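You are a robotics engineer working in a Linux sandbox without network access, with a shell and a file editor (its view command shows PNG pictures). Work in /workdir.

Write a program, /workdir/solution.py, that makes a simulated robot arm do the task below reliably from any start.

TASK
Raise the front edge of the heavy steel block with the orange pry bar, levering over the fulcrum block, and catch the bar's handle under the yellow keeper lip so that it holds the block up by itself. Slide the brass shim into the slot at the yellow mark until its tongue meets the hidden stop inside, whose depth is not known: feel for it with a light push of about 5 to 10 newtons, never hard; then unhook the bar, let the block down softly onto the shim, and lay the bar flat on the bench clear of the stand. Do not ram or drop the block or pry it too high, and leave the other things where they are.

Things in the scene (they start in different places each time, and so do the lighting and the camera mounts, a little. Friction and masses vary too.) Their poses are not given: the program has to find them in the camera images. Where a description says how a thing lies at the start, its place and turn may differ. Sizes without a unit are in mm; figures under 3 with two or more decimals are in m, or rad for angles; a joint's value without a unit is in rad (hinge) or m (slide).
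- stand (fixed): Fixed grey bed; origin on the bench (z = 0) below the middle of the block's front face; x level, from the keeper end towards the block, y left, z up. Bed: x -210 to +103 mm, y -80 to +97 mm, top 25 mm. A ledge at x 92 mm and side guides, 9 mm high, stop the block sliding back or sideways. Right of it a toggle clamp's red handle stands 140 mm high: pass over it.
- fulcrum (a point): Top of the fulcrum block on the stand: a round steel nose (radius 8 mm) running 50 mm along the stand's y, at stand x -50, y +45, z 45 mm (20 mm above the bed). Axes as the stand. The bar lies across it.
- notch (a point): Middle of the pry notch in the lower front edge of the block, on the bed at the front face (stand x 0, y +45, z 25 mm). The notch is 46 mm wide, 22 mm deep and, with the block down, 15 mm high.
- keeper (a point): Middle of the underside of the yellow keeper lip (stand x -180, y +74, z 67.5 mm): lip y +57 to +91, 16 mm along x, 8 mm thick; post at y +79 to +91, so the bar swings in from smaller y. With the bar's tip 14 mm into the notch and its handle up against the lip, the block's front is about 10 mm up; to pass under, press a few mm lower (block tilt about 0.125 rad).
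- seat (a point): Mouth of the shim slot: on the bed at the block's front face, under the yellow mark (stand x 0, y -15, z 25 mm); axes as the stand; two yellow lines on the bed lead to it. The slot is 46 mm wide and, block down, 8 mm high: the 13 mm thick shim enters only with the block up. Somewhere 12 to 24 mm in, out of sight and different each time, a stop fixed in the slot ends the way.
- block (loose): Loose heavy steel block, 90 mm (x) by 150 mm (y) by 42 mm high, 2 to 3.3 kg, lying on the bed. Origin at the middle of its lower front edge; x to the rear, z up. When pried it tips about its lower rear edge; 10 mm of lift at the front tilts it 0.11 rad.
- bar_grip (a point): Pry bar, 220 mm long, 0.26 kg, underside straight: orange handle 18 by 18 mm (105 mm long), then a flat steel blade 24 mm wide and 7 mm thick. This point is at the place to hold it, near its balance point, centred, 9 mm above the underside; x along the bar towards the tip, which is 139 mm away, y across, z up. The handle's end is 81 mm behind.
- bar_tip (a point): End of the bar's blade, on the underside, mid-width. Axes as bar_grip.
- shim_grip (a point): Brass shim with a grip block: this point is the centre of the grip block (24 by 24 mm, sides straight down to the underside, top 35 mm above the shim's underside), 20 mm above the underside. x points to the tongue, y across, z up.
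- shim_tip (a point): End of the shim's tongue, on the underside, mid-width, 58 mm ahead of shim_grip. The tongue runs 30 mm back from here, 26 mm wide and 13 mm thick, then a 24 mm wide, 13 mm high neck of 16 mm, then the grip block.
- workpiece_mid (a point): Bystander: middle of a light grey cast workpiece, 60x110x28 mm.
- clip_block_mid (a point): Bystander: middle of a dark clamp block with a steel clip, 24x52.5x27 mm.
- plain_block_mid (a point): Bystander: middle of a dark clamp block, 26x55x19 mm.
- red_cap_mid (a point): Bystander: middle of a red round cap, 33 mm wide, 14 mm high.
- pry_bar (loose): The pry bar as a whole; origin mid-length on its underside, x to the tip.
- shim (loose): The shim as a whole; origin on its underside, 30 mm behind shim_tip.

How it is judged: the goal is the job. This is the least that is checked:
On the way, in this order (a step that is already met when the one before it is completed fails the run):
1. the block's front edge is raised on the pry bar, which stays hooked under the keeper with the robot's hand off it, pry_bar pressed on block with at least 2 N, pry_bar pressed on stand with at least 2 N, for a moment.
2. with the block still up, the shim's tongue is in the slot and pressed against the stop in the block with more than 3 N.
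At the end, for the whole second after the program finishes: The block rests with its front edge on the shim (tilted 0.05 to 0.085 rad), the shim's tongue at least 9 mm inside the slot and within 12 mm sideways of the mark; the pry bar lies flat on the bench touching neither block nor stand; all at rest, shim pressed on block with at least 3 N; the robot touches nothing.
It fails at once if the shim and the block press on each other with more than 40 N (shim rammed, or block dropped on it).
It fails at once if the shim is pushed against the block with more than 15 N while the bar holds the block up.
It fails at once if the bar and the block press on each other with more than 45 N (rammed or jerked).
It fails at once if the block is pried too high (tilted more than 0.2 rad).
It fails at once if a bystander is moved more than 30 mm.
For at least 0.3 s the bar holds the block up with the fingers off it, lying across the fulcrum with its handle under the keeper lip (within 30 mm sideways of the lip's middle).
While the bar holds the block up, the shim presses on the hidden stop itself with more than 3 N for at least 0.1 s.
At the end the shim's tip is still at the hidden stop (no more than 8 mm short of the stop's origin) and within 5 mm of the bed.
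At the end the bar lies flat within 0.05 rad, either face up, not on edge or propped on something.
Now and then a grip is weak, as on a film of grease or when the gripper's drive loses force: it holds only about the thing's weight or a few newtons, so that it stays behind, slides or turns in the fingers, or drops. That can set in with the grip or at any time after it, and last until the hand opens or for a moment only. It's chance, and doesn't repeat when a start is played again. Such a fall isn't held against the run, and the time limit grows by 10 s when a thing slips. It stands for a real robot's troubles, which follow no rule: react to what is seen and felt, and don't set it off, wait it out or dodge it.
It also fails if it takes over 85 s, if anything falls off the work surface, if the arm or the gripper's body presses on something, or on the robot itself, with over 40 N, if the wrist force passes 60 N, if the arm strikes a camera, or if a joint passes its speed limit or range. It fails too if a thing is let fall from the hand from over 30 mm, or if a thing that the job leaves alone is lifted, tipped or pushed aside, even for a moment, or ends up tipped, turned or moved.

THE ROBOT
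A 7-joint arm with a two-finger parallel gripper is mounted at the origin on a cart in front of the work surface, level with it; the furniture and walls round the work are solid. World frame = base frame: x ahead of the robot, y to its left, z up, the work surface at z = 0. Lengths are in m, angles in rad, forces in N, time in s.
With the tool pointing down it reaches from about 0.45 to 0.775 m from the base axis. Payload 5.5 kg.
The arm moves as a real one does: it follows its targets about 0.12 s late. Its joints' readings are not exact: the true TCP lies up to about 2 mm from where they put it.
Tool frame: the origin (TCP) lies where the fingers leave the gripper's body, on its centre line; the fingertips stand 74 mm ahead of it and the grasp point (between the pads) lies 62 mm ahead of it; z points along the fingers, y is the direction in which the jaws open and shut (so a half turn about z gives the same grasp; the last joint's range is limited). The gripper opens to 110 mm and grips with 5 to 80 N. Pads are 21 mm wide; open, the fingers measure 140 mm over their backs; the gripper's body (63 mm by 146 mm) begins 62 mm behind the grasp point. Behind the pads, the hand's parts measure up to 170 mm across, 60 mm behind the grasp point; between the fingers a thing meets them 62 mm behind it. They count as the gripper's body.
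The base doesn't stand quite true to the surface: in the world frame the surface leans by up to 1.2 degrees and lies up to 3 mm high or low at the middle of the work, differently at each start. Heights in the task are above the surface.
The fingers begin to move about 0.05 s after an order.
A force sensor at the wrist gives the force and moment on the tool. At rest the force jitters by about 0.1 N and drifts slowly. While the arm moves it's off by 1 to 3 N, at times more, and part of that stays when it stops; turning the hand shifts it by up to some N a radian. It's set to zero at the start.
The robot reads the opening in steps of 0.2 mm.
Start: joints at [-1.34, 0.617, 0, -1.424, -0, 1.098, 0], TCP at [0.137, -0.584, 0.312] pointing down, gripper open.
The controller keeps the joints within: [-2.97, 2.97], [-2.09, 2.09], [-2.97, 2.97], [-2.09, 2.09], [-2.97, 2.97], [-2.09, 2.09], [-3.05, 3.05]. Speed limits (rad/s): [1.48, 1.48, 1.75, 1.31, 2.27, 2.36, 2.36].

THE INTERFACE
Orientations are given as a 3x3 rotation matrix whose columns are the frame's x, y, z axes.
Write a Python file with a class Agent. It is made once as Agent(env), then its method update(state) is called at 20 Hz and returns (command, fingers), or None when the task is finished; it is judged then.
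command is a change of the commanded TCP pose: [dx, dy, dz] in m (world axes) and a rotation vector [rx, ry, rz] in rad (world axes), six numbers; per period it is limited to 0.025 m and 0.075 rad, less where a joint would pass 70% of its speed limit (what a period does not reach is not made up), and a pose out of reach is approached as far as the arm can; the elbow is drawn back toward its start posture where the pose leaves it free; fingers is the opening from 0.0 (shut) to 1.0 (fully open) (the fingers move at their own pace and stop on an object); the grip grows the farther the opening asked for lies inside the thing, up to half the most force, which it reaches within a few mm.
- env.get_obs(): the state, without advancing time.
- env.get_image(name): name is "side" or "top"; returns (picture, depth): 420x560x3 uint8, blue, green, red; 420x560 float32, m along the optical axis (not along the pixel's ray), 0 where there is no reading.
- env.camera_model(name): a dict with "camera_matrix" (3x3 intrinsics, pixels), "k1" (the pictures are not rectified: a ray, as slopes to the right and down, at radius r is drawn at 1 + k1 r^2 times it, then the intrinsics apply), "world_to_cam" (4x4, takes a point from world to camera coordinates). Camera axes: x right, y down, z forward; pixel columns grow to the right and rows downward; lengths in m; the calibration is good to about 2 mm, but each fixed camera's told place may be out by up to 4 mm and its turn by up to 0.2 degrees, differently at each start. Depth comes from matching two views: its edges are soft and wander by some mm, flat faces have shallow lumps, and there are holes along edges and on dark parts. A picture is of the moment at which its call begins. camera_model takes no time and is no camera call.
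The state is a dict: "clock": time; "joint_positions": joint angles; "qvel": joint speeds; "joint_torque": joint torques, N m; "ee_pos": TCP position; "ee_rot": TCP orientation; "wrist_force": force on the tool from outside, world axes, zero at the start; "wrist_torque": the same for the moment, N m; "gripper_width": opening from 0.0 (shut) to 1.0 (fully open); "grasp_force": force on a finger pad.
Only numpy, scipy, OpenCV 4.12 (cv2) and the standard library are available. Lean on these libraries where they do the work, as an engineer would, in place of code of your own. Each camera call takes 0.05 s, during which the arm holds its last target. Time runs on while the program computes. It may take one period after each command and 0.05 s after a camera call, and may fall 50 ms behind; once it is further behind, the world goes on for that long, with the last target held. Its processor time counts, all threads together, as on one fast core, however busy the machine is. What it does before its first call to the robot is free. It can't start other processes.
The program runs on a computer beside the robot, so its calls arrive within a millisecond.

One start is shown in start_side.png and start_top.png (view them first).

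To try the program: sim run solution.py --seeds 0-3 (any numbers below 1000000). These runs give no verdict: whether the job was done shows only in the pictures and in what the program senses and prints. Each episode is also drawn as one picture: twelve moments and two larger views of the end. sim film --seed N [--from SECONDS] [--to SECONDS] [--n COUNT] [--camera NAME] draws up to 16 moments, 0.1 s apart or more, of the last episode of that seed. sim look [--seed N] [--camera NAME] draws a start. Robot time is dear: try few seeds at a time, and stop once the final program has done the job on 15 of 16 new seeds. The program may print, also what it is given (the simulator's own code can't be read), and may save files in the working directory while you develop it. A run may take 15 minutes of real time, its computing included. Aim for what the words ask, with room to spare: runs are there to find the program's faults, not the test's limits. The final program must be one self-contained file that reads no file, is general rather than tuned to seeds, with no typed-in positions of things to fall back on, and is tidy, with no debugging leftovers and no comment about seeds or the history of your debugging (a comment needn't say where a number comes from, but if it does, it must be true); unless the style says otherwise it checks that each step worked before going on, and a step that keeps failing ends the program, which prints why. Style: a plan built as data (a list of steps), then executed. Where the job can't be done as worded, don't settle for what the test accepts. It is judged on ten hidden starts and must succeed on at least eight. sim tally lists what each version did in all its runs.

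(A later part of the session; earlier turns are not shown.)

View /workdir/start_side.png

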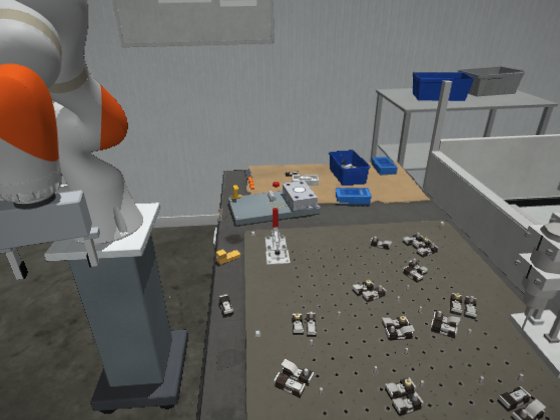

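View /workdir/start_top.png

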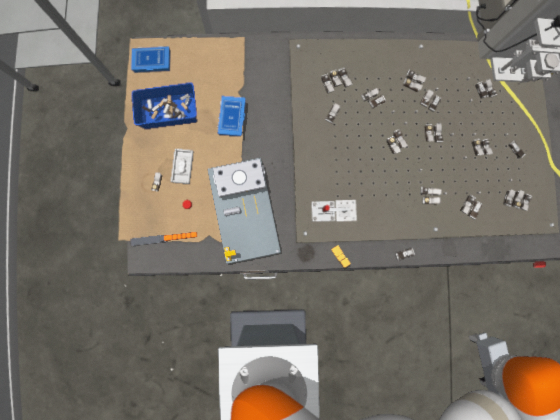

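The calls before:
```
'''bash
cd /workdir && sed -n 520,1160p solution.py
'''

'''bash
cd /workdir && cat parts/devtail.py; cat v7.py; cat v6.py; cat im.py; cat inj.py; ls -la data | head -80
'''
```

```text
        knots = []
        for T in waypoints:
            world = self.stand @ T
            x, y, z = world[:3, 3]
            bearing = bearing_of(world)
            yaw, pitch, roll = Rotation.from_matrix(world[:3, :3]).as_euler("ZYX")
            yaw = np.unwrap([bearing, yaw])[1]      # the turn that the last joint can make
            place = (np.hypot(x, y), bearing * SWING_RADIUS) if swing else (x, y)
            knots.append((*place, z, yaw, pitch, roll))
        legs = np.diff(knots, axis=0)
        lengths, angles = norm(legs[:, :3], axis=1), norm(legs[:, 3:], axis=1)
        # Each leg has a trapezoid of speed, and starts a little before the last one has ended.
        spans = (lengths + 0.1 * angles) / pace.acceleration + PERIOD ** 2 / 4
        runs = np.max([lengths / pace.speed, angles / pace.turn_rate, np.sqrt(spans)], axis=0)
        ramps = spans / runs
        durations = runs + ramps
        starts = np.r_[0, np.cumsum(durations[:-1] - 0.6 * np.minimum(ramps[:-1], ramps[1:]))]

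        def ramped(time):
            return np.clip(time, 0, ramps) ** 2 / (2 * ramps) + np.maximum(time - ramps, 0)

        for time in np.arange(PERIOD, starts[-1] + durations[-1] + PERIOD, PERIOD):
            progress = (ramped(time - starts) - ramped(time - starts - runs)) / runs
            a, b, z, yaw, pitch, roll = knots[0] + progress @ legs
            place = (a * np.cos(b / SWING_RADIUS), a * np.sin(b / SWING_RADIUS)) if swing else (a, b)
            yield inv(self.stand) @ pose((*place, z), yaw, pitch, roll)

    def move(self, *waypoints, pace=CARRY, swing=False, limit=15.0, check=None):
        """Pass through waypoints; stops and fails if the force changes by more than `limit`."""
        before = self.force()
        trail = deque([self.hand()], maxlen=3)
        for target in self.path([self.aim(), *waypoints], pace, swing):
            yield from self.tick(target)
            trail.append(self.hand())
            change = norm(self.force() - before)
            if change > limit:
                yield from self.tick(trail[0])
                raise Blocked(f"met an unexpected force of {change:.0f} N")
            if check:
                check()

    def settle(self):
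        """Come to rest in free air, and make up for any motion that the controller cut short."""
        yield from self.wait(0.3)
        wanted = self.aim()
        error = inv(wanted) @ self.hand()
        if norm(error[:3, 3]) > 1.5 * MM or Rotation.from_matrix(error[:3, :3]).magnitude() > 0.01:
            self.target = self.sent = self.stand @ self.hand()
            yield from self.move(wanted)
            yield from self.wait(0.3)
            require(norm((self.hand() - wanted)[:3, 3]) < 2 * MM, "the place is out of reach")

    def creep(self, direction, reach, speed, threshold=2.0):
        """Move slowly along a direction, stopping where something resists; returns whether it did."""
        direction, start = np.array(direction), self.aim()
        recent = deque([-self.force() @ direction], maxlen=12)
        for distance in np.linspace(0, reach, 1 + round(reach / (speed * PERIOD)))[1:]:
            reached = (self.hand() - start)[:3, 3] @ direction
            yield from self.tick(pose(direction * distance) @ start)
            resistance = -self.force() @ direction
            if resistance - np.median(recent) > threshold:
                # The arm trails its target, so it is first pulled back past the contact.
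                yield from self.tick(pose(direction * (reached - speed * LAG)) @ start)
                yield from self.tick(pose(direction * reached) @ start)
                return True
            recent.append(resistance)
        return False

    def touch(self, direction, reach, speed, threshold=2.0):
        """Come to rest, then creep up to a contact that must lie within reach."""
        yield from self.wait(0.25)
        touched = yield from self.creep(direction, reach, speed, threshold)
        require(touched, "felt nothing where a contact was due")


# ----------------------------------------------------------------------------- the job

DOWN, AHEAD, LEFT = (0, 0, -1), (1, 0, 0), (0, 1, 0)
# Where the bar can be rested: flat across the bed, between the keeper and the fulcrum.
ACROSS_BED = lying_loose(pose((-120 * MM, 15 * MM, 0), yaw=1.25))
STOP_FORCE = 7.0        # push of the shim on its stop
FIRM_GRIP = 15.0        # least force on a pad
LEAST_LOAD = 4.0        # least push on the handle that holds the block up


def confirmed(known, seen):
    """A seen pose, with the known plan view if the two agree: the hand is finer than the camera."""
    turn = yaw_of(known) - yaw_of(seen)
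    if norm((known - seen)[:2, 3]) > 3 * MM or abs(turn) > 0.08:
        return seen
    return at_height(pose(known[:3, 3], yaw=turn) @ pose(-seen[:3, 3]) @ seen, seen[2, 3])


class Job:
    """What is known about the scene, and the steps of the plan."""

    def __init__(self, env, arm):
        self.env, self.arm = env, arm
        self.seen_stand = None          # the stand's pose in the world, as the top camera has it
        self.bar = self.shim = None     # where they were last seen or let go
        self.bar_home = None
        self.obstacles = None
        self.block_down = None          # block_height() before prying
        self.block_tilt = 0.0
        self.held = None                # the Thing in the hand
        self.grip = None                # the hand's pose on it
        self.overshoot = 0.0            # how much later than due the tip met the block
        self.idle_effort = np.zeros(2)  # effort() of an empty hand
        self.borne = 0.0                # load() after the last press
        self.pass_pitch = PASS_PITCH
        self.bench_felt = self.stand_felt = self.shim_seated = False

    # Seeing

    def survey(self):
        top, side = View(self.env, "top", 6), View(self.env, "side", 1)
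        slope = (surface_slope(top) + surface_slope(side)) / 2
        level = pose((MID_REACH, 0, 0), pitch=-slope[0], roll=slope[1])
        stand = find_stand(top.enter(level))
        self.seen_stand = level @ stand
        # The bench is known to lie nearer to z = 0 than the camera can tell.
        self.arm.stand = level @ at_height(stand, 0.3 * stand[2, 3])
        blobs = find_blobs(top.enter(stand))
        self.bar = self.bar_home = find_bar(top, blobs, block_up=False)
        self.shim = find_shim(top, blobs)
        self.block_down = block_height(top)
        self.obstacles = find_obstacles(top, [(BAR, self.bar), (SHIM, self.shim)])
        yield from self.arm.wait(PERIOD)

    def look(self, *things):
        """Update the block's tilt and the poses of the given things."""
        top = View(self.env, "top", 4).enter(self.seen_stand)
        self.block_tilt = (block_height(top) - self.block_down) / (62 * MM)
        blobs = find_blobs(top)
        for thing in things:
            if thing is BAR:
                self.bar = confirmed(self.bar, find_bar(top, blobs, self.block_up()))
            else:
                self.shim = confirmed(self.shim, find_shim(top, blobs))

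    def stand_aside(self, *places):
        """Swing the arm out of the top camera's view of some places."""
        here, *hidden = (bearing_of(self.arm.stand @ T) for T in (self.arm.aim(), *places))
        bearing = min(min(here, min(hidden) - 0.6), max(here, max(hidden) + 0.6),
                      key=lambda b: abs(b - here) + 0.2 * abs(b))
        aside = inv(self.arm.stand) @ pose(yaw=bearing) @ shift(x=0.5)
        yield from self.travel(pose((*aside[:2, 3], CLEAR_HEIGHT), yaw=yaw_of(self.arm.aim())))

    # Handling

    def carried(self):
        """Pose of the thing in the hand."""
        return self.arm.aim() @ inv(self.grip)

    def check_grip(self):
        require(self.arm.width() > self.held.width / 2, f"the {self.held.name} has left the fingers")
        require(self.arm.state["grasp_force"] > FIRM_GRIP, f"the grip on the {self.held.name} has gone weak")

    def check_hang(self):
        """Confirm with the side camera that the thing has not swung in the fingers."""
        side = View(self.env, "side", 1).enter(self.arm.stand)
        mark = side.project(apply(self.arm.hand() @ inv(self.grip), self.held.mark))
        coloured = side.vivid() & (side.hsv[..., 0] < self.held.hue)
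        distances = norm(np.argwhere(coloured)[:, ::-1] - mark, axis=1)
        require((distances < 3).any(), f"the {self.held.name} has turned in the fingers")

    def travel(self, goal):
        """Take the empty hand up, across and down to a pose."""
        start = self.arm.aim()
        within_stand = over(BED, start[:3, 3]) and over(BED, goal[:3, 3])
        height = 0.11 if within_stand else CLEAR_HEIGHT
        yield from self.arm.move(at_height(start, max(height, start[2, 3])),
                                 at_height(goal, max(height, goal[2, 3])), goal, pace=FAST, swing=True)
        yield from self.arm.settle()

    def has_room(self, thing, hand, opening):
        """Whether the open hand keeps clear of the stand and of the other things at a pose."""
        sole = box(np.linspace(-11, 11, 4), np.linspace(0, 15, 3), [-12]) + (0, opening / 2, 0)
        tips = apply(hand, np.vstack([sole, sole * (1, -1, 1)]))
        solids = [BED, KEEPER_FOOT, LIP, FULCRUM, BLOCK]
        if thing is BAR:
            solids.append(np.sort(apply(self.shim, SHIM.hull), axis=0))
        if any((over(part, tips, 2 * MM) & (tips[:, 2] < part[-1, 2] + MM)).any() for part in solids):
            return False
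        near = apply(inv(hand), self.obstacles)
        return (over(GRIPPER_BODY, near) & (near[:, 2] > GRIPPER_BODY[0, 2] - 2 * MM)).sum() < 3

    def choose_grip(self, thing, where):
        """The most usual (grip, opening) for which there is room."""
        offsets = [(0, 0), *thing.other_grips]
        for (along, up), gap in [*product(offsets, (18, 9)), *product(offsets, (5,))]:
            grip, opening = shift(along * MM, 0, up * MM) @ thing.grip, thing.width + gap * MM
            if self.has_room(thing, where @ grip, opening):
                return grip, opening
        raise StepFailed(f"there is no room for the fingers round the {thing.name}")

    def grasp(self, thing, where):
        self.grip, self.arm.opening = self.choose_grip(thing, where)
        goal = where @ self.grip
        if norm((self.arm.aim() - goal)[:3, 3]) > 10 * MM:
            yield from self.travel(shift(z=4 * MM) @ goal)
            if (yield from self.arm.creep(DOWN, 4 * MM, 0.008)):
                yield from self.arm.move(shift(z=2 * MM) @ self.arm.aim())
        else:
            yield from self.arm.move(goal, pace=GENTLE)
        self.idle_effort = yield from self.mean_effort()
        while self.arm.opening > thing.width - 2 * MM:
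            self.arm.opening -= 3 * MM
            yield from self.arm.wait(PERIOD)
        self.arm.opening = 0.0
        yield from self.arm.wait(0.2)
        self.held = thing
        require(abs(self.arm.width() - thing.width) < 2 * MM, f"the fingers missed the {thing.name}")
        self.arm.watch = self.check_grip

    def release(self, rests_at):
        """Open the fingers, and note the pose in which the thing should come to rest."""
        if self.held is BAR:
            self.bar = rests_at
        else:
            self.shim = rests_at
        self.arm.opening = max(self.arm.width(), self.held.width) + 9 * MM
        self.arm.watch = self.held = None
        yield from self.arm.wait(0.3)

    def carry(self, *places):
        """Lift the thing in the hand just clear of what is in the way, and take it over the places."""
        start = self.arm.aim()
        route = [pose(T[:3, 3], yaw=yaw_of(T)) for T in (start, *(place @ self.grip for place in places))]
        height = BED_TOP + 23 * MM - apply(inv(self.grip), self.held.tip)[2]
        for T in list(self.arm.path(route, FAST))[::2]:
            near = apply(inv(pose((*T[:2, 3], 0), yaw=yaw_of(T))), self.obstacles)
            for part in (apply(inv(self.grip), self.held.hull), GRIPPER_BODY):
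                below = near[over(part, near, 10 * MM), 2]
                height = max(height, below.max(initial=0) + 12 * MM - part[0, 2])
        lifted, *onward = [at_height(T, height) for T in route]
        yield from self.arm.move(lifted)
        if self.arm.watch:
            yield from self.arm.wait(0.15)
            self.check_hang()
        yield from self.arm.move(*onward)

    def carry_bar(self, goal):
        """Carry the bar to or from the stand, turning it over the bed, away from other things."""
        outside = [T for T in (self.carried(), goal) if not over(BED, T[:3, 3])]
        turning = [pose(lever(0, 0.05)[:3, 3], yaw=0.7 * yaw_of(T)) for T in outside if len(outside) == 1]
        yield from self.carry(*turning, goal)

    def set_down(self, place):
        """Lower the thing until it is borne; slowly, since it may hang lower than it was taken."""
        goal = place @ self.grip
        overlap = self.held.hull[-1, 2] - self.grip[2, 3] - FINGER[0, 2]
        height = min((self.arm.aim() - goal)[2, 3], 0.8 * overlap)
        yield from self.arm.move(shift(z=height) @ goal)
        yield from self.arm.settle()
        if not (yield from self.arm.creep(DOWN, max(height - 2.5 * MM, 0), 0.013, threshold=4.0)):
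            touched = yield from self.arm.creep(DOWN, 12 * MM, 0.005)
            require(touched, f"nothing bears the {self.held.name}")

    # Raising the block

    def feel_bench(self):
        """Learn the bench's height with the fingertips, either side of the bar."""
        self.arm.opening = BAR.width + 26 * MM
        yield from self.travel(shift(z=7 * MM) @ self.bar @ BAR.grip)
        require((yield from self.arm.creep(DOWN, 20 * MM, 0.005)), "the bench is not where it was seen")
        self.arm.stand = self.arm.stand @ shift(z=self.arm.aim()[2, 3] + FINGER[0, 2])
        self.bench_felt = True

    def grasp_bar(self):
        yield from self.grasp(BAR, self.bar)

    def improve_grip(self):
        """Rest the bar where there is room, and take it again at the usual place."""
        yield from self.carry_bar(ACROSS_BED)
        yield from self.set_down(ACROSS_BED)
        yield from self.release(ACROSS_BED)
        yield from self.grasp_bar()

    def feel_fulcrum(self):
        """Lay the blade on the fulcrum, short of the block, which shows how high the bar is held."""
        above = lever(0, 0.15, bite=-14 * MM, lift=3.5 * MM)
        yield from self.carry_bar(above)
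        yield from self.arm.move(above @ self.grip)
        yield from self.arm.settle()
        self.check_hang()
        yield from self.arm.creep(DOWN, 8 * MM, 0.006)
        error = apply(self.carried(), BAR.tip)[2] - FULCRUM[-1, 2]
        require(abs(error) < 2.7 * MM, "the bar has shifted in the fingers, or is not face up")
        self.grip = shift(z=error) @ self.grip

    def feel_block(self):
        """Touch the block's face with the tip, which shows how far along the bar it is held."""
< truncated lines 294-303 >
....009)
        left = BAR.width / 2 - apply(inv(self.carried()), (LIP[-1, 0], *LIP[0, 1:]))[1]
        # The camera's error displaced the stand, and also the grip along the bar as it then lay;
        # the touch on the block measured the difference of the two. The estimate is damped,
        # since that touch says little if the bar lay along the stand.
        cos, sin = self.bar[:2, 0]
        ahead = (self.overshoot + left * sin) * (1 - cos) / ((1 - cos) ** 2 + 0.2)
        ahead = np.clip(ahead, -7 * MM, 7 * MM)
        self.arm.stand = self.arm.stand @ shift(ahead, left)
        self.grip = shift(x=-ahead) @ self.grip
        self.stand_felt = True

    def insert_bar(self):
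        if not in_notch(self.carried()):
            yield from self.arm.move(lever(ENTRY_PITCH, FREE_YAW, -5 * MM, lift=MM) @ self.grip, pace=CLOSE)
            yield from self.arm.wait(0.15)
            self.idle_effort = (yield from self.mean_effort()) + BAR_WEIGHT
        yield from self.arm.move(lever(ENTRY_PITCH, FREE_YAW, lift=0.5 * MM) @ self.grip,
                                 pace=GENTLE, limit=6)

    def effort(self):
        """The push on the handle, as read from the force and from the moment about the fulcrum."""
        moment = self.arm.moment_about(NOSE_AXIS + (0, 0, NOSE_RADIUS))
        return np.array([self.arm.force()[2], moment / LEVER_ARM])

    def mean_effort(self):
        efforts = []
        for _ in range(4):
            yield from self.arm.wait(PERIOD)
            efforts.append(self.effort())
        return np.mean(efforts, axis=0)

    def load(self):
        """How hard the hand levers. The force alone misses what the pads pass on by twisting."""
        return max(self.effort() - self.idle_effort)

    def rock_to(self, pitch, check=None):
        bar = lever(pitch, yaw_of(self.carried()), lift=-SINK)
        yield from self.arm.move(bar @ self.grip, pace=GENTLE, limit=30, check=check)
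        self.borne = max((yield from self.mean_effort()) - self.idle_effort)

    def take_up_block(self):
        """Start to lift the block. The pitch at which its weight sets in shows how the bar is held."""
        trace = []
        yield from self.rock_to(0.16, lambda: trace.append((self.arm.hand(), self.load())))
        require(self.borne > LEAST_LOAD / 2, "the bar does not take up the block")
        onset = next((hand for hand, load in trace if load > 0.65 * self.borne), trace[-1][0])
        error = DOWN_PITCH - TAKE_UP - pitch_of(onset @ inv(self.grip))
        require(abs(error) < 0.06, "the bar has shifted in the fingers")
        error -= np.clip(error, -0.01, 0.01)
        self.grip = inv(rocked(self.carried(), error)) @ self.arm.aim()

    def press_handle(self):
        """Rock the handle down until it can pass under the lip, and feel the block's weight on it."""
        yield from self.rock_to(self.pass_pitch)
        require(self.borne > LEAST_LOAD, "the bar does not carry the block")
        self.check_hang()

    def swing_handle(self, yaw):
        """Swing the loaded bar about its tip. If it is blocked, the next try goes lower."""
        def check_load():
            require(self.load() > 0.5 * self.borne, "the handle has slid up in the fingers")

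        try:
            yield from self.arm.move(lever(self.pass_pitch, yaw, lift=-SINK) @ self.grip,
                                     pace=GENTLE, limit=20, check=check_load)
        except Blocked:
            self.pass_pitch = PASS_PITCH - 0.012
            raise
        yield from self.arm.wait(0.1)

    def ease_handle(self, rate):
        """Let the handle rise slowly until something else takes the load; returns the bar's pitch."""
        start = self.arm.aim()
        for angle in np.arange(0, ENTRY_PITCH - pitch_of(self.carried()), rate * PERIOD):
            yield from self.arm.tick(rocked(start, angle))
            if self.load() < max(0.3 * self.borne, 2.0):
                yield from self.arm.tick(rocked(start, max(angle - rate * (LAG + PERIOD), 0)))
                break
        return pitch_of(self.carried())

    def hook_bar(self):
        yield from self.swing_handle(HOOKED_YAW)
        pitch = yield from self.ease_handle(rate=0.04)
        require(abs(pitch - HOOKED_PITCH) < 0.04, "the lip did not catch the handle")
        yield from self.release(on_fulcrum(self.carried(), HOOKED_PITCH))

    def check_hooked(self):
        yield from self.travel(at_height(self.shim @ SHIM.grip, CLEAR_HEIGHT))
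        self.look(BAR)
        require(self.bar_hooked() and self.block_up(), "the bar does not hold the block up")

    # Setting the shim

    def grasp_shim(self):
        yield from self.grasp(SHIM, self.shim)

    def bring_shim(self):
        """Put the shim down before the slot; touching the bed shows whether it is held true."""
        before_slot = shim_in_lane(-14 * MM)
        if over(BED, self.shim[:3, 3]):
            yield from self.carry(before_slot)
        else:
            # Join the lane as far from the toggle clamp as the arm's reach allows.
            lane = [shim_in_lane(depth) for depth in np.arange(-0.125, -0.02, 0.005)]
            reachable = [T for T in lane if norm((self.arm.stand @ T)[:2, 3]) > NEAREST_REACH]
            yield from self.carry(*reachable[:1], before_slot)
        yield from self.set_down(before_slot)
        error = apply(self.carried(), SHIM.tip)[2] - BED_TOP
        require(abs(error) < 3.5 * MM, "the shim has shifted in the fingers")
        self.grip = shift(z=error) @ self.grip

    def seat_shim(self):
        """Slide the shim in, just off the bed, and lean lightly on the stop."""
        margin, hover = 5 * MM, 0.8 * MM
        depth = max(STOP_DEPTHS[0], apply(self.carried(), SHIM.tip)[0]) - margin
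        yield from self.arm.move(shift(z=hover) @ self.arm.aim())
        yield from self.arm.wait(0.15)
        yield from self.arm.move(shim_in_lane(depth, hover) @ self.grip, pace=GENTLE, limit=4)
        idle = (yield from self.arm.wait(0.25))[0]
        touched = yield from self.arm.creep(AHEAD, STOP_DEPTHS[1] + margin - depth, 0.0045, threshold=1.5)
        require(touched, "the stop was not felt")
        steady = 0
        for _ in range(round(5 / PERIOD)):
            shortfall = STOP_FORCE - (idle - self.arm.force()[0])
            steady = steady + 1 if abs(shortfall) < 1.7 else 0
            if steady >= 8:
                break
            yield from self.arm.tick(shift(x=0.018 * MM * shortfall) @ self.arm.aim())
        require(steady >= 8, "the shim did not come up firmly against the stop")
        yield from self.arm.move(shift(-0.7 * MM, 0, -hover) @ self.arm.aim(), pace=GENTLE)
        yield from self.arm.wait(0.1)
        yield from self.release(self.carried())
        self.shim_seated = True

    # Letting the block down

    def unhook_bar(self):
        yield from self.press_handle()
        yield from self.swing_handle(FREE_YAW)

    def lower_block(self):
        pitch = yield from self.ease_handle(rate=0.06)
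        require(abs(pitch - SHIMMED_PITCH) < 0.055, "the block did not come down on the shim as due")

    def withdraw_bar(self):
        yield from self.arm.move(lever(EXIT_PITCH, FREE_YAW, lift=1.5 * MM) @ self.grip,
                                 lever(EXIT_PITCH, FREE_YAW, -11 * MM, lift=2 * MM) @ self.grip,
                                 pace=CLOSE)

    def lay_bar_down(self):
        yield from self.carry_bar(self.bar_home)
        yield from self.set_down(self.bar_home)
        yield from self.release(self.bar_home)

    def check_result(self):
        yield from self.stand_aside(self.bar, self.shim)
        self.look(BAR, SHIM)
        require(self.bar_put_away(), "the bar does not lie on the bench clear of the stand")
        depth, side, _ = apply(self.shim, SHIM.tip)
        require(depth > 8 * MM and abs(side - SLOT_Y) < 10 * MM, "the shim is not in the slot")
        require(0.02 < self.block_tilt < 0.115, "the block does not rest on the shim")

    # The state of the scene

    def block_up(self):
        return self.shim_seated or self.block_tilt > 0.06

    def bar_in_notch(self):
        return in_notch(self.carried() if self.held is BAR else self.bar)

    def fit_to_pry(self):
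        return self.grip[0, 3] > -12 * MM or self.bar_in_notch()

    def bar_hooked(self):
        return under_lip(self.bar)

    def bar_put_away(self):
        axis = apply(self.bar, line((-81, 0, 0), (139, 0, 0), 45))
        return self.held is None and not over(BED, axis, 14 * MM).any()

    # Recovering from a failed step

    def let_go(self):
        """Leave whatever is still in the fingers at the nearest place that bears it.

        Returns whether its pose is known without a look, which is so when a weak grip was
        felt before the thing had room to move.
        """
        thing, weak = self.held, self.arm.state["grasp_force"] < FIRM_GRIP
        self.arm.watch = None
        yield from self.arm.wait(0.3)
        if thing is None:
            return False
        place, in_place = self.carried(), False
        squarely_held = abs(self.arm.width() - thing.width) < MM
        if self.arm.width() > thing.width / 2:
            place, in_place = yield from (self.rest_bar() if thing is BAR else self.rest_shim())
        yield from self.release(place)
        return weak and squarely_held and in_place

    def rest_shim(self):
        """Bring the shim to rest: (its pose, whether it has had no room to move)."""
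        now = self.carried()
        if at_slot(now):
            return at_height(now, BED_TOP - SHIM.tip[2]), True
        return (yield from self.put_back(self.shim, self.shim, shim_in_lane(-40 * MM)))

    def rest_bar(self):
        """Bring the bar to rest: (its pose, whether it has had no room to move)."""
        now = self.carried()
        if under_lip(now):
            yield from self.ease_handle(rate=0.05)
            return on_fulcrum(now, HOOKED_PITCH), under_lip(now, overlap=3 * MM)
        if in_notch(now @ shift(x=-4 * MM)):
            resting = SHIMMED_PITCH if self.shim_seated else DOWN_PITCH
            slack = max(pitch_of(now) - resting - 0.02, 0)
            yield from self.arm.move(rocked(self.arm.aim(), -slack), pace=GENTLE)
            yield from self.ease_handle(rate=0.1)
            return on_fulcrum(now, resting), False
        if over(NOTCH, apply(now, BAR.tip), 8 * MM):
            yield from self.arm.move(self.arm.aim() @ shift(x=-12 * MM), pace=GENTLE)
        return (yield from self.put_back(self.bar, self.bar_home, ACROSS_BED))

    def put_back(self, origin, *places):
        """Lower the thing at its origin if it has hardly left it, else at the nearest place."""
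        now = self.carried()
        hardly_left = norm((now - origin)[:2, 3]) < 5 * MM and (now - origin)[2, 3] < 30 * MM
        place = origin if hardly_left else min(places, key=lambda T: norm((T - now)[:2, 3]))
        if norm((place - now)[:2, 3]) > 5 * MM:
            yield from self.carry(place)
        yield from self.set_down(place)
        return place, hardly_left

    def refind_bar(self):
        if not (yield from self.let_go()):
            yield from self.stand_aside(self.bar)
            self.look(BAR)

    def refind_shim(self):
        if not (yield from self.let_go()):
            yield from self.stand_aside(self.shim)
            self.look(SHIM)


# ---------------------------------------------------------------------------- the plan

# When a step fails, its `recovery` is carried out and the plan resumes at the step named there.
# A step is passed over when `needless` says that the scene does not call for it.
Step = namedtuple("Step", "name action recovery needless", defaults=[lambda job: False])
Recovery = namedtuple("Recovery", "action resume_at")
LOOK_AGAIN = Recovery(Job.let_go, "survey the bench")
PRY_AGAIN = Recovery(Job.refind_bar, "feel for the bench")
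SHIM_AGAIN = Recovery(Job.refind_shim, "grasp the shim")
CLEAR_AGAIN = Recovery(Job.refind_bar, "grasp the bar again")
MAX_FAILURES = 4

PLAN = [
    Step("survey the bench", Job.survey, LOOK_AGAIN),
    Step("feel for the bench", Job.feel_bench, PRY_AGAIN, lambda job: job.bench_felt),
    Step("grasp the bar", Job.grasp_bar, PRY_AGAIN),
    Step("improve the grip", Job.improve_grip, PRY_AGAIN, Job.fit_to_pry),
    Step("feel for the fulcrum", Job.feel_fulcrum, PRY_AGAIN, Job.bar_in_notch),
    Step("feel for the block", Job.feel_block, PRY_AGAIN, Job.bar_in_notch),
    Step("feel for the keeper", Job.feel_keeper, PRY_AGAIN, lambda job: job.stand_felt),
    Step("put the tip in the notch", Job.insert_bar, PRY_AGAIN, Job.bar_hooked),
    Step("take up the block's weight", Job.take_up_block, PRY_AGAIN, Job.bar_hooked),
    Step("pry the block up", Job.press_handle, PRY_AGAIN),
    Step("hook the bar", Job.hook_bar, PRY_AGAIN),
    Step("see that the bar holds", Job.check_hooked, PRY_AGAIN),
    Step("grasp the shim", Job.grasp_shim, SHIM_AGAIN),
    Step("bring the shim to the slot", Job.bring_shim, SHIM_AGAIN, lambda job: at_slot(job.shim)),
    Step("slide the shim to the stop", Job.seat_shim, SHIM_AGAIN),
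    Step("grasp the bar again", Job.grasp_bar, CLEAR_AGAIN, Job.bar_put_away),
    Step("unhook the bar", Job.unhook_bar, CLEAR_AGAIN, lambda job: not job.bar_hooked()),
    Step("let the block down", Job.lower_block, CLEAR_AGAIN, lambda job: not job.bar_hooked()),
    Step("draw the bar out", Job.withdraw_bar, CLEAR_AGAIN, lambda job: not job.bar_in_notch()),
    Step("lay the bar on the bench", Job.lay_bar_down, CLEAR_AGAIN, Job.bar_put_away),
    Step("see that all is in place", Job.check_result, CLEAR_AGAIN),
]


class Agent:
    def __init__(self, env):
        self.arm = Arm(env.get_obs())
        self.job = Job(env, self.arm)
        self.run = self.execute(PLAN)

    def update(self, state):
        self.arm.state = state
        try:
            next(self.run)
        except StopIteration:
            return None
        return self.arm.command()

    def execute(self, plan):
        names = [step.name for step in plan]
        failures = Counter()
        index, recovering = 0, False
        while index < len(plan):
            step = plan[index]
            try:
                if recovering:
                    yield from step.recovery.action(self.job)
                    index, recovering = names.index(step.recovery.resume_at), False
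                    continue
                if not step.needless(self.job):
                    yield from step.action(self.job)
                index += 1
            except StepFailed as failure:
                failures[step.name] += 1
                if failures[step.name] >= MAX_FAILURES:
                    print(f"Giving up: could not {step.name}: {failure}.")
                    return
                print(f"Could not {step.name}: {failure}. Trying again.")
                recovering = True
        print("Done: the block rests on the shim and the bar lies on the bench.")
```

```text

# ---- development logging wrapper
import pickle as _pk, time as _tm
_Base=Agent
class _Env:
    def __init__(s,env,out): s.e=env;s.out=out
    def get_obs(s): return s.e.get_obs()
    def camera_model(s,n): return s.e.camera_model(n)
    def get_image(s,n):
        r=s.e.get_image(n);s.out(('img',s.e.get_obs()['clock'],n,r,s.e.camera_model(n)));return r
def _f(T): return '(%.1f %.1f %.1f y%.3f p%.3f)'%(*(T[:3,3]*1e3),yaw_of(T),pitch_of(T))
_look=Job.look;_conf=confirmed
def confirmed(k,v):
    print('   known',_f(k),'seen',_f(v));return _conf(k,v)
def _l(s,*t):
    try:_look(s,*t)
    finally:print('   tilt %.3f'%s.block_tilt)
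Job.look=_l
class Agent(_Base):
    def __init__(s,env):
        s.key='%05d_%d'%(abs(env.camera_model('top')['world_to_cam'][0][3])*1e6%1e5,_tm.time()%1e5)
        s.f=open('/workdir/data/r%s.pkl'%s.key,'wb');print('log',s.key)
        super().__init__(_Env(env,s.out));s.last=None;s.S=None;s.times=[]
    def out(s,r): s.f.write(_pk.dumps(r));s.f.flush()
    def update(s,st):
        r=super().update(st);g=s.run;names=[]
        while g is not None and hasattr(g,'gi_code'): names.append(g.gi_code.co_name);g=g.gi_yieldfrom
        a=s.arm;s.names=names
        if s.S is not None and not np.allclose(s.S,a.stand): print('   stand moved',((inv(s.S)@a.stand)[:3,3]*1e3).round(1),'grip x %.1f'%(s.job.grip[0,3]*1e3) if s.job.held else '')
        s.S=a.stand
        if names[1:2]!=s.last:
            s.last=names[1:2];s.times.append('%s %.1f'%(''.join(s.last),st['clock']))
            if 'refind' in ''.join(s.last):print('   at',st['clock'])
        s.out(('st',st['clock'],'/'.join(names[1:]),a.hand(),a.aim(),a.force(),a.stand[:3,:3].T@st['wrist_torque'],a.width(),st['grasp_force'],a.force()[2]-s.job.load(),st['joint_positions'],a.stand,s.job.seen_stand))
        if r is None:print('  ',', '.join(s.times))
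        return s.tamper(r,st) if r else r
    def tamper(s,r,st): return r
_tu=Job.take_up_block;_eh=Job.ease_handle
def _t(s):
    yield from _tu(s);print('   takeup borne %.1f grip'%s.borne,_f(s.grip))
def _e(s,rate):
    p=yield from _eh(s,rate);print('   eased at %.3f borne %.1f'%(p,s.borne));return p
Job.ease_handle=_e
_t.__code__=_t.__code__.replace(co_name='take_up')
PLAN[:]=[p._replace(action=_t) if p.action is _tu else p for p in PLAN]
from im import *
for t,c,v in views(sys.argv[1]):
    if c!='top':continue
    if t<1:h0=block_height(v)
    B=find_blobs(v);print(round(t,1),[round(b.length*1e3) for b in B],end=' ')
    for f,th in((lambda:find_bar(v,B,block_height(v)-h0>.002),BAR),(lambda:find_shim(v,B),SHIM)):
        try:T=f();print((apply(T,th.tip)*1e3).round(1),round(yaw_of(T),3),round(pitch_of(T),3),end=' ')
        except StepFailed as e:print(e,end=' ')
    print()
from solution import *;import solution,time,sys
from off import Env
bm=solution.bar_misfit
def b(v,T):
    r=bm(v,T);print('  [yaw %.2f p %.2f: %.2f]'%(yaw_of(T),pitch_of(T),r),end='');return r
solution.bar_misfit=b
for i in range(8):
    e=Env(i);j=Job(e,Arm(e.d['st']));t=time.process_time();next(j.survey())
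    print(i,(j.bar[:3,3]*1e3).round(1),(j.shim[:3,3]*1e3).round(1),round(yaw_of(j.shim),2),len(j.obstacles),(j.obstacles[:,2]==.14).sum(),round(time.process_time()-t,2))
from lg import *
from off import Env
def views(k):
    L=load(k);seen=[r for r in L if r[0]=='st'][-1][12];G=[];prev=None
    for r in L:
        if r[0]=='img':
            if prev is None or prev[0]!='img' or prev[2]!=r[2]:G.append([r[1],r[2],{r[2]:[],r[2]+'_m':r[4]}])
            G[-1][2][r[2]].append(r[3])
        prev=r
    return [(t,c,View(Env(d),c,len(d[c])).enter(seen)) for t,c,d in G]
if __name__=='__main__':
    T=[]
    a,b=(float(sys.argv[2]),float(sys.argv[3])) if len(sys.argv)>2 else (0,999)
    for t,c,v in views(sys.argv[1]):
        if not a<=t<=b:continue
        sl,f=(np.s_[150:290,130:410],2.25) if c=='top' else (np.s_[155:295,130:410],2.25)
        im=cv2.resize(v.image[sl],None,fx=f,fy=f,interpolation=cv2.INTER_CUBIC).clip(0,255).astype(np.uint8)
        m=cv2.resize(v.vivid()[sl].astype(np.uint8),None,fx=f,fy=f,interpolation=cv2.INTER_NEAREST_EXACT)
        cv2.drawContours(im,cv2.findContours(m,cv2.RETR_LIST,cv2.CHAIN_APPROX_NONE)[0],-1,(255,0,0),1)
        cv2.putText(im,'%.1f'%t,(5,20),0,.7,(0,0,0),2);T.append(im)
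    T+=[T[0]*0]*(-len(T)%3)
    cv2.imwrite('pics/t.png',np.vstack([np.hstack(T[i:i+3]) for i in range(0,len(T),3)]))
import sys
# usage: inj.py out.py "step:delay:ticks" ... ; the fingers are eased open for some ticks, hidden from the program
s=open('solution.py').read()+open('parts/devtail.py').read()
s+='''
FAULTS=%r
_Dev=Agent
class Agent(_Dev):
    todo=None;left=0;t0=None;hide=0
    def update(s,st):
        if s.hide>0:
            s.hide-=1;st=dict(st);st['grasp_force']=40.
        return super().update(st)
    def tamper(s,r,st):
        if s.todo is None:s.todo=list(FAULTS)
        if s.todo and s.job.held:
            n,d,k=s.todo[0]
            if s.t0 is None and s.names[1:2]==[n]:s.t0=st['clock']
            if s.t0 is not None and st['clock']>=s.t0+float(d):
                s.todo.pop(0);s.t0=None;s.left=int(k);s.hide=s.left+3;s.w=s.job.held.width+.0006;print('   INJECT',n,round(st['clock'],2),_f(s.arm.hand()))
        if s.left>0:
            s.left-=1;return r[0],max(r[1],s.w/FULL_OPENING)
        return r
'''%[a.split(':') for a in sys.argv[2:]]
open(sys.argv[1],'w').write(s)
total 1148004
drwxr-xr-x 2 agent agent     4096 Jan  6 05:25 .
drwxr-xr-x 5 agent agent     4096 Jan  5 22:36 ..
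-rw-r--r-- 1 agent agent 35774843 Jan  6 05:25 r04022_13063.pkl
-rw-r--r-- 1 agent agent 50878388 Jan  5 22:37 r04442_88643.pkl
-rw-r--r-- 1 agent agent 67108864 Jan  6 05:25 r04467_13040.pkl
-rw-r--r-- 1 agent agent 56024539 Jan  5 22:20 r04849_87582.pkl
-rw-r--r-- 1 agent agent 45474641 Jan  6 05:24 r07814_13040.pkl
-rw-r--r-- 1 agent agent 46136260 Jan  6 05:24 r10991_13040.pkl
-rw-r--r-- 1 agent agent 45987574 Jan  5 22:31 r12488_88210.pkl
-rw-r--r-- 1 agent agent 35724786 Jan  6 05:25 r12494_13095.pkl
-rw-r--r-- 1 agent agent 35911244 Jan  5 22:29 r13242_88112.pkl
-rw-r--r-- 1 agent agent 22359259 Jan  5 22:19 r13532_87534.pkl
-rw-r--r-- 1 agent agent 23768640 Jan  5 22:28 r14007_88112.pkl
-rw-r--r-- 1 agent agent 29129599 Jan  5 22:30 r14007_88209.pkl
-rw-r--r-- 1 agent agent 29159322 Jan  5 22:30 r15229_88210.pkl
-rw-r--r-- 1 agent agent 67108864 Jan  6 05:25 r18344_13040.pkl
-rw-r--r-- 1 agent agent 52529417 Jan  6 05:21 r25436_12839.pkl
-rw-r--r-- 1 agent agent 41275553 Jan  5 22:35 r25436_88452.pkl
-rw-r--r-- 1 agent agent 32068740 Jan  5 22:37 r25436_88614.pkl
-rw-r--r-- 1 agent agent 42690457 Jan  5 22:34 r26766_88382.pkl
-rw-r--r-- 1 agent agent 46136260 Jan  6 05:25 r31152_13101.pkl
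-rw-r--r-- 1 agent agent 23765856 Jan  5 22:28 r36399_88112.pkl
-rw-r--r-- 1 agent agent 29163718 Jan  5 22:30 r36399_88209.pkl
-rw-r--r-- 1 agent agent 40672237 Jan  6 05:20 r43699_12797.pkl
-rw-r--r-- 1 agent agent 39848156 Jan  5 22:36 r43699_88598.pkl
-rw-r--r-- 1 agent agent 29127876 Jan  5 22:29 r44221_88112.pkl
-rw-r--r-- 1 agent agent 35740528 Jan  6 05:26 r46057_13114.pkl
-rw-r--r-- 1 agent agent 19759463 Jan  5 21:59 s0.pkl
-rw-r--r-- 1 agent agent 19759463 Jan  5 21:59 s1.pkl
-rw-r--r-- 1 agent agent 19759463 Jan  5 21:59 s2.pkl
-rw-r--r-- 1 agent agent 19759463 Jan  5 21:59 s3.pkl
-rw-r--r-- 1 agent agent 19759463 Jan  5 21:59 s4.pkl
-rw-r--r-- 1 agent agent 19759463 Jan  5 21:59 s5.pkl
-rw-r--r-- 1 agent agent 19759463 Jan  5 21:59 s6.pkl
-rw-r--r-- 1 agent agent 19759463 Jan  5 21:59 s7.pkl
-rw-r--r-- 1 agent agent 13808068 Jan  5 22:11 x1.pkl
```

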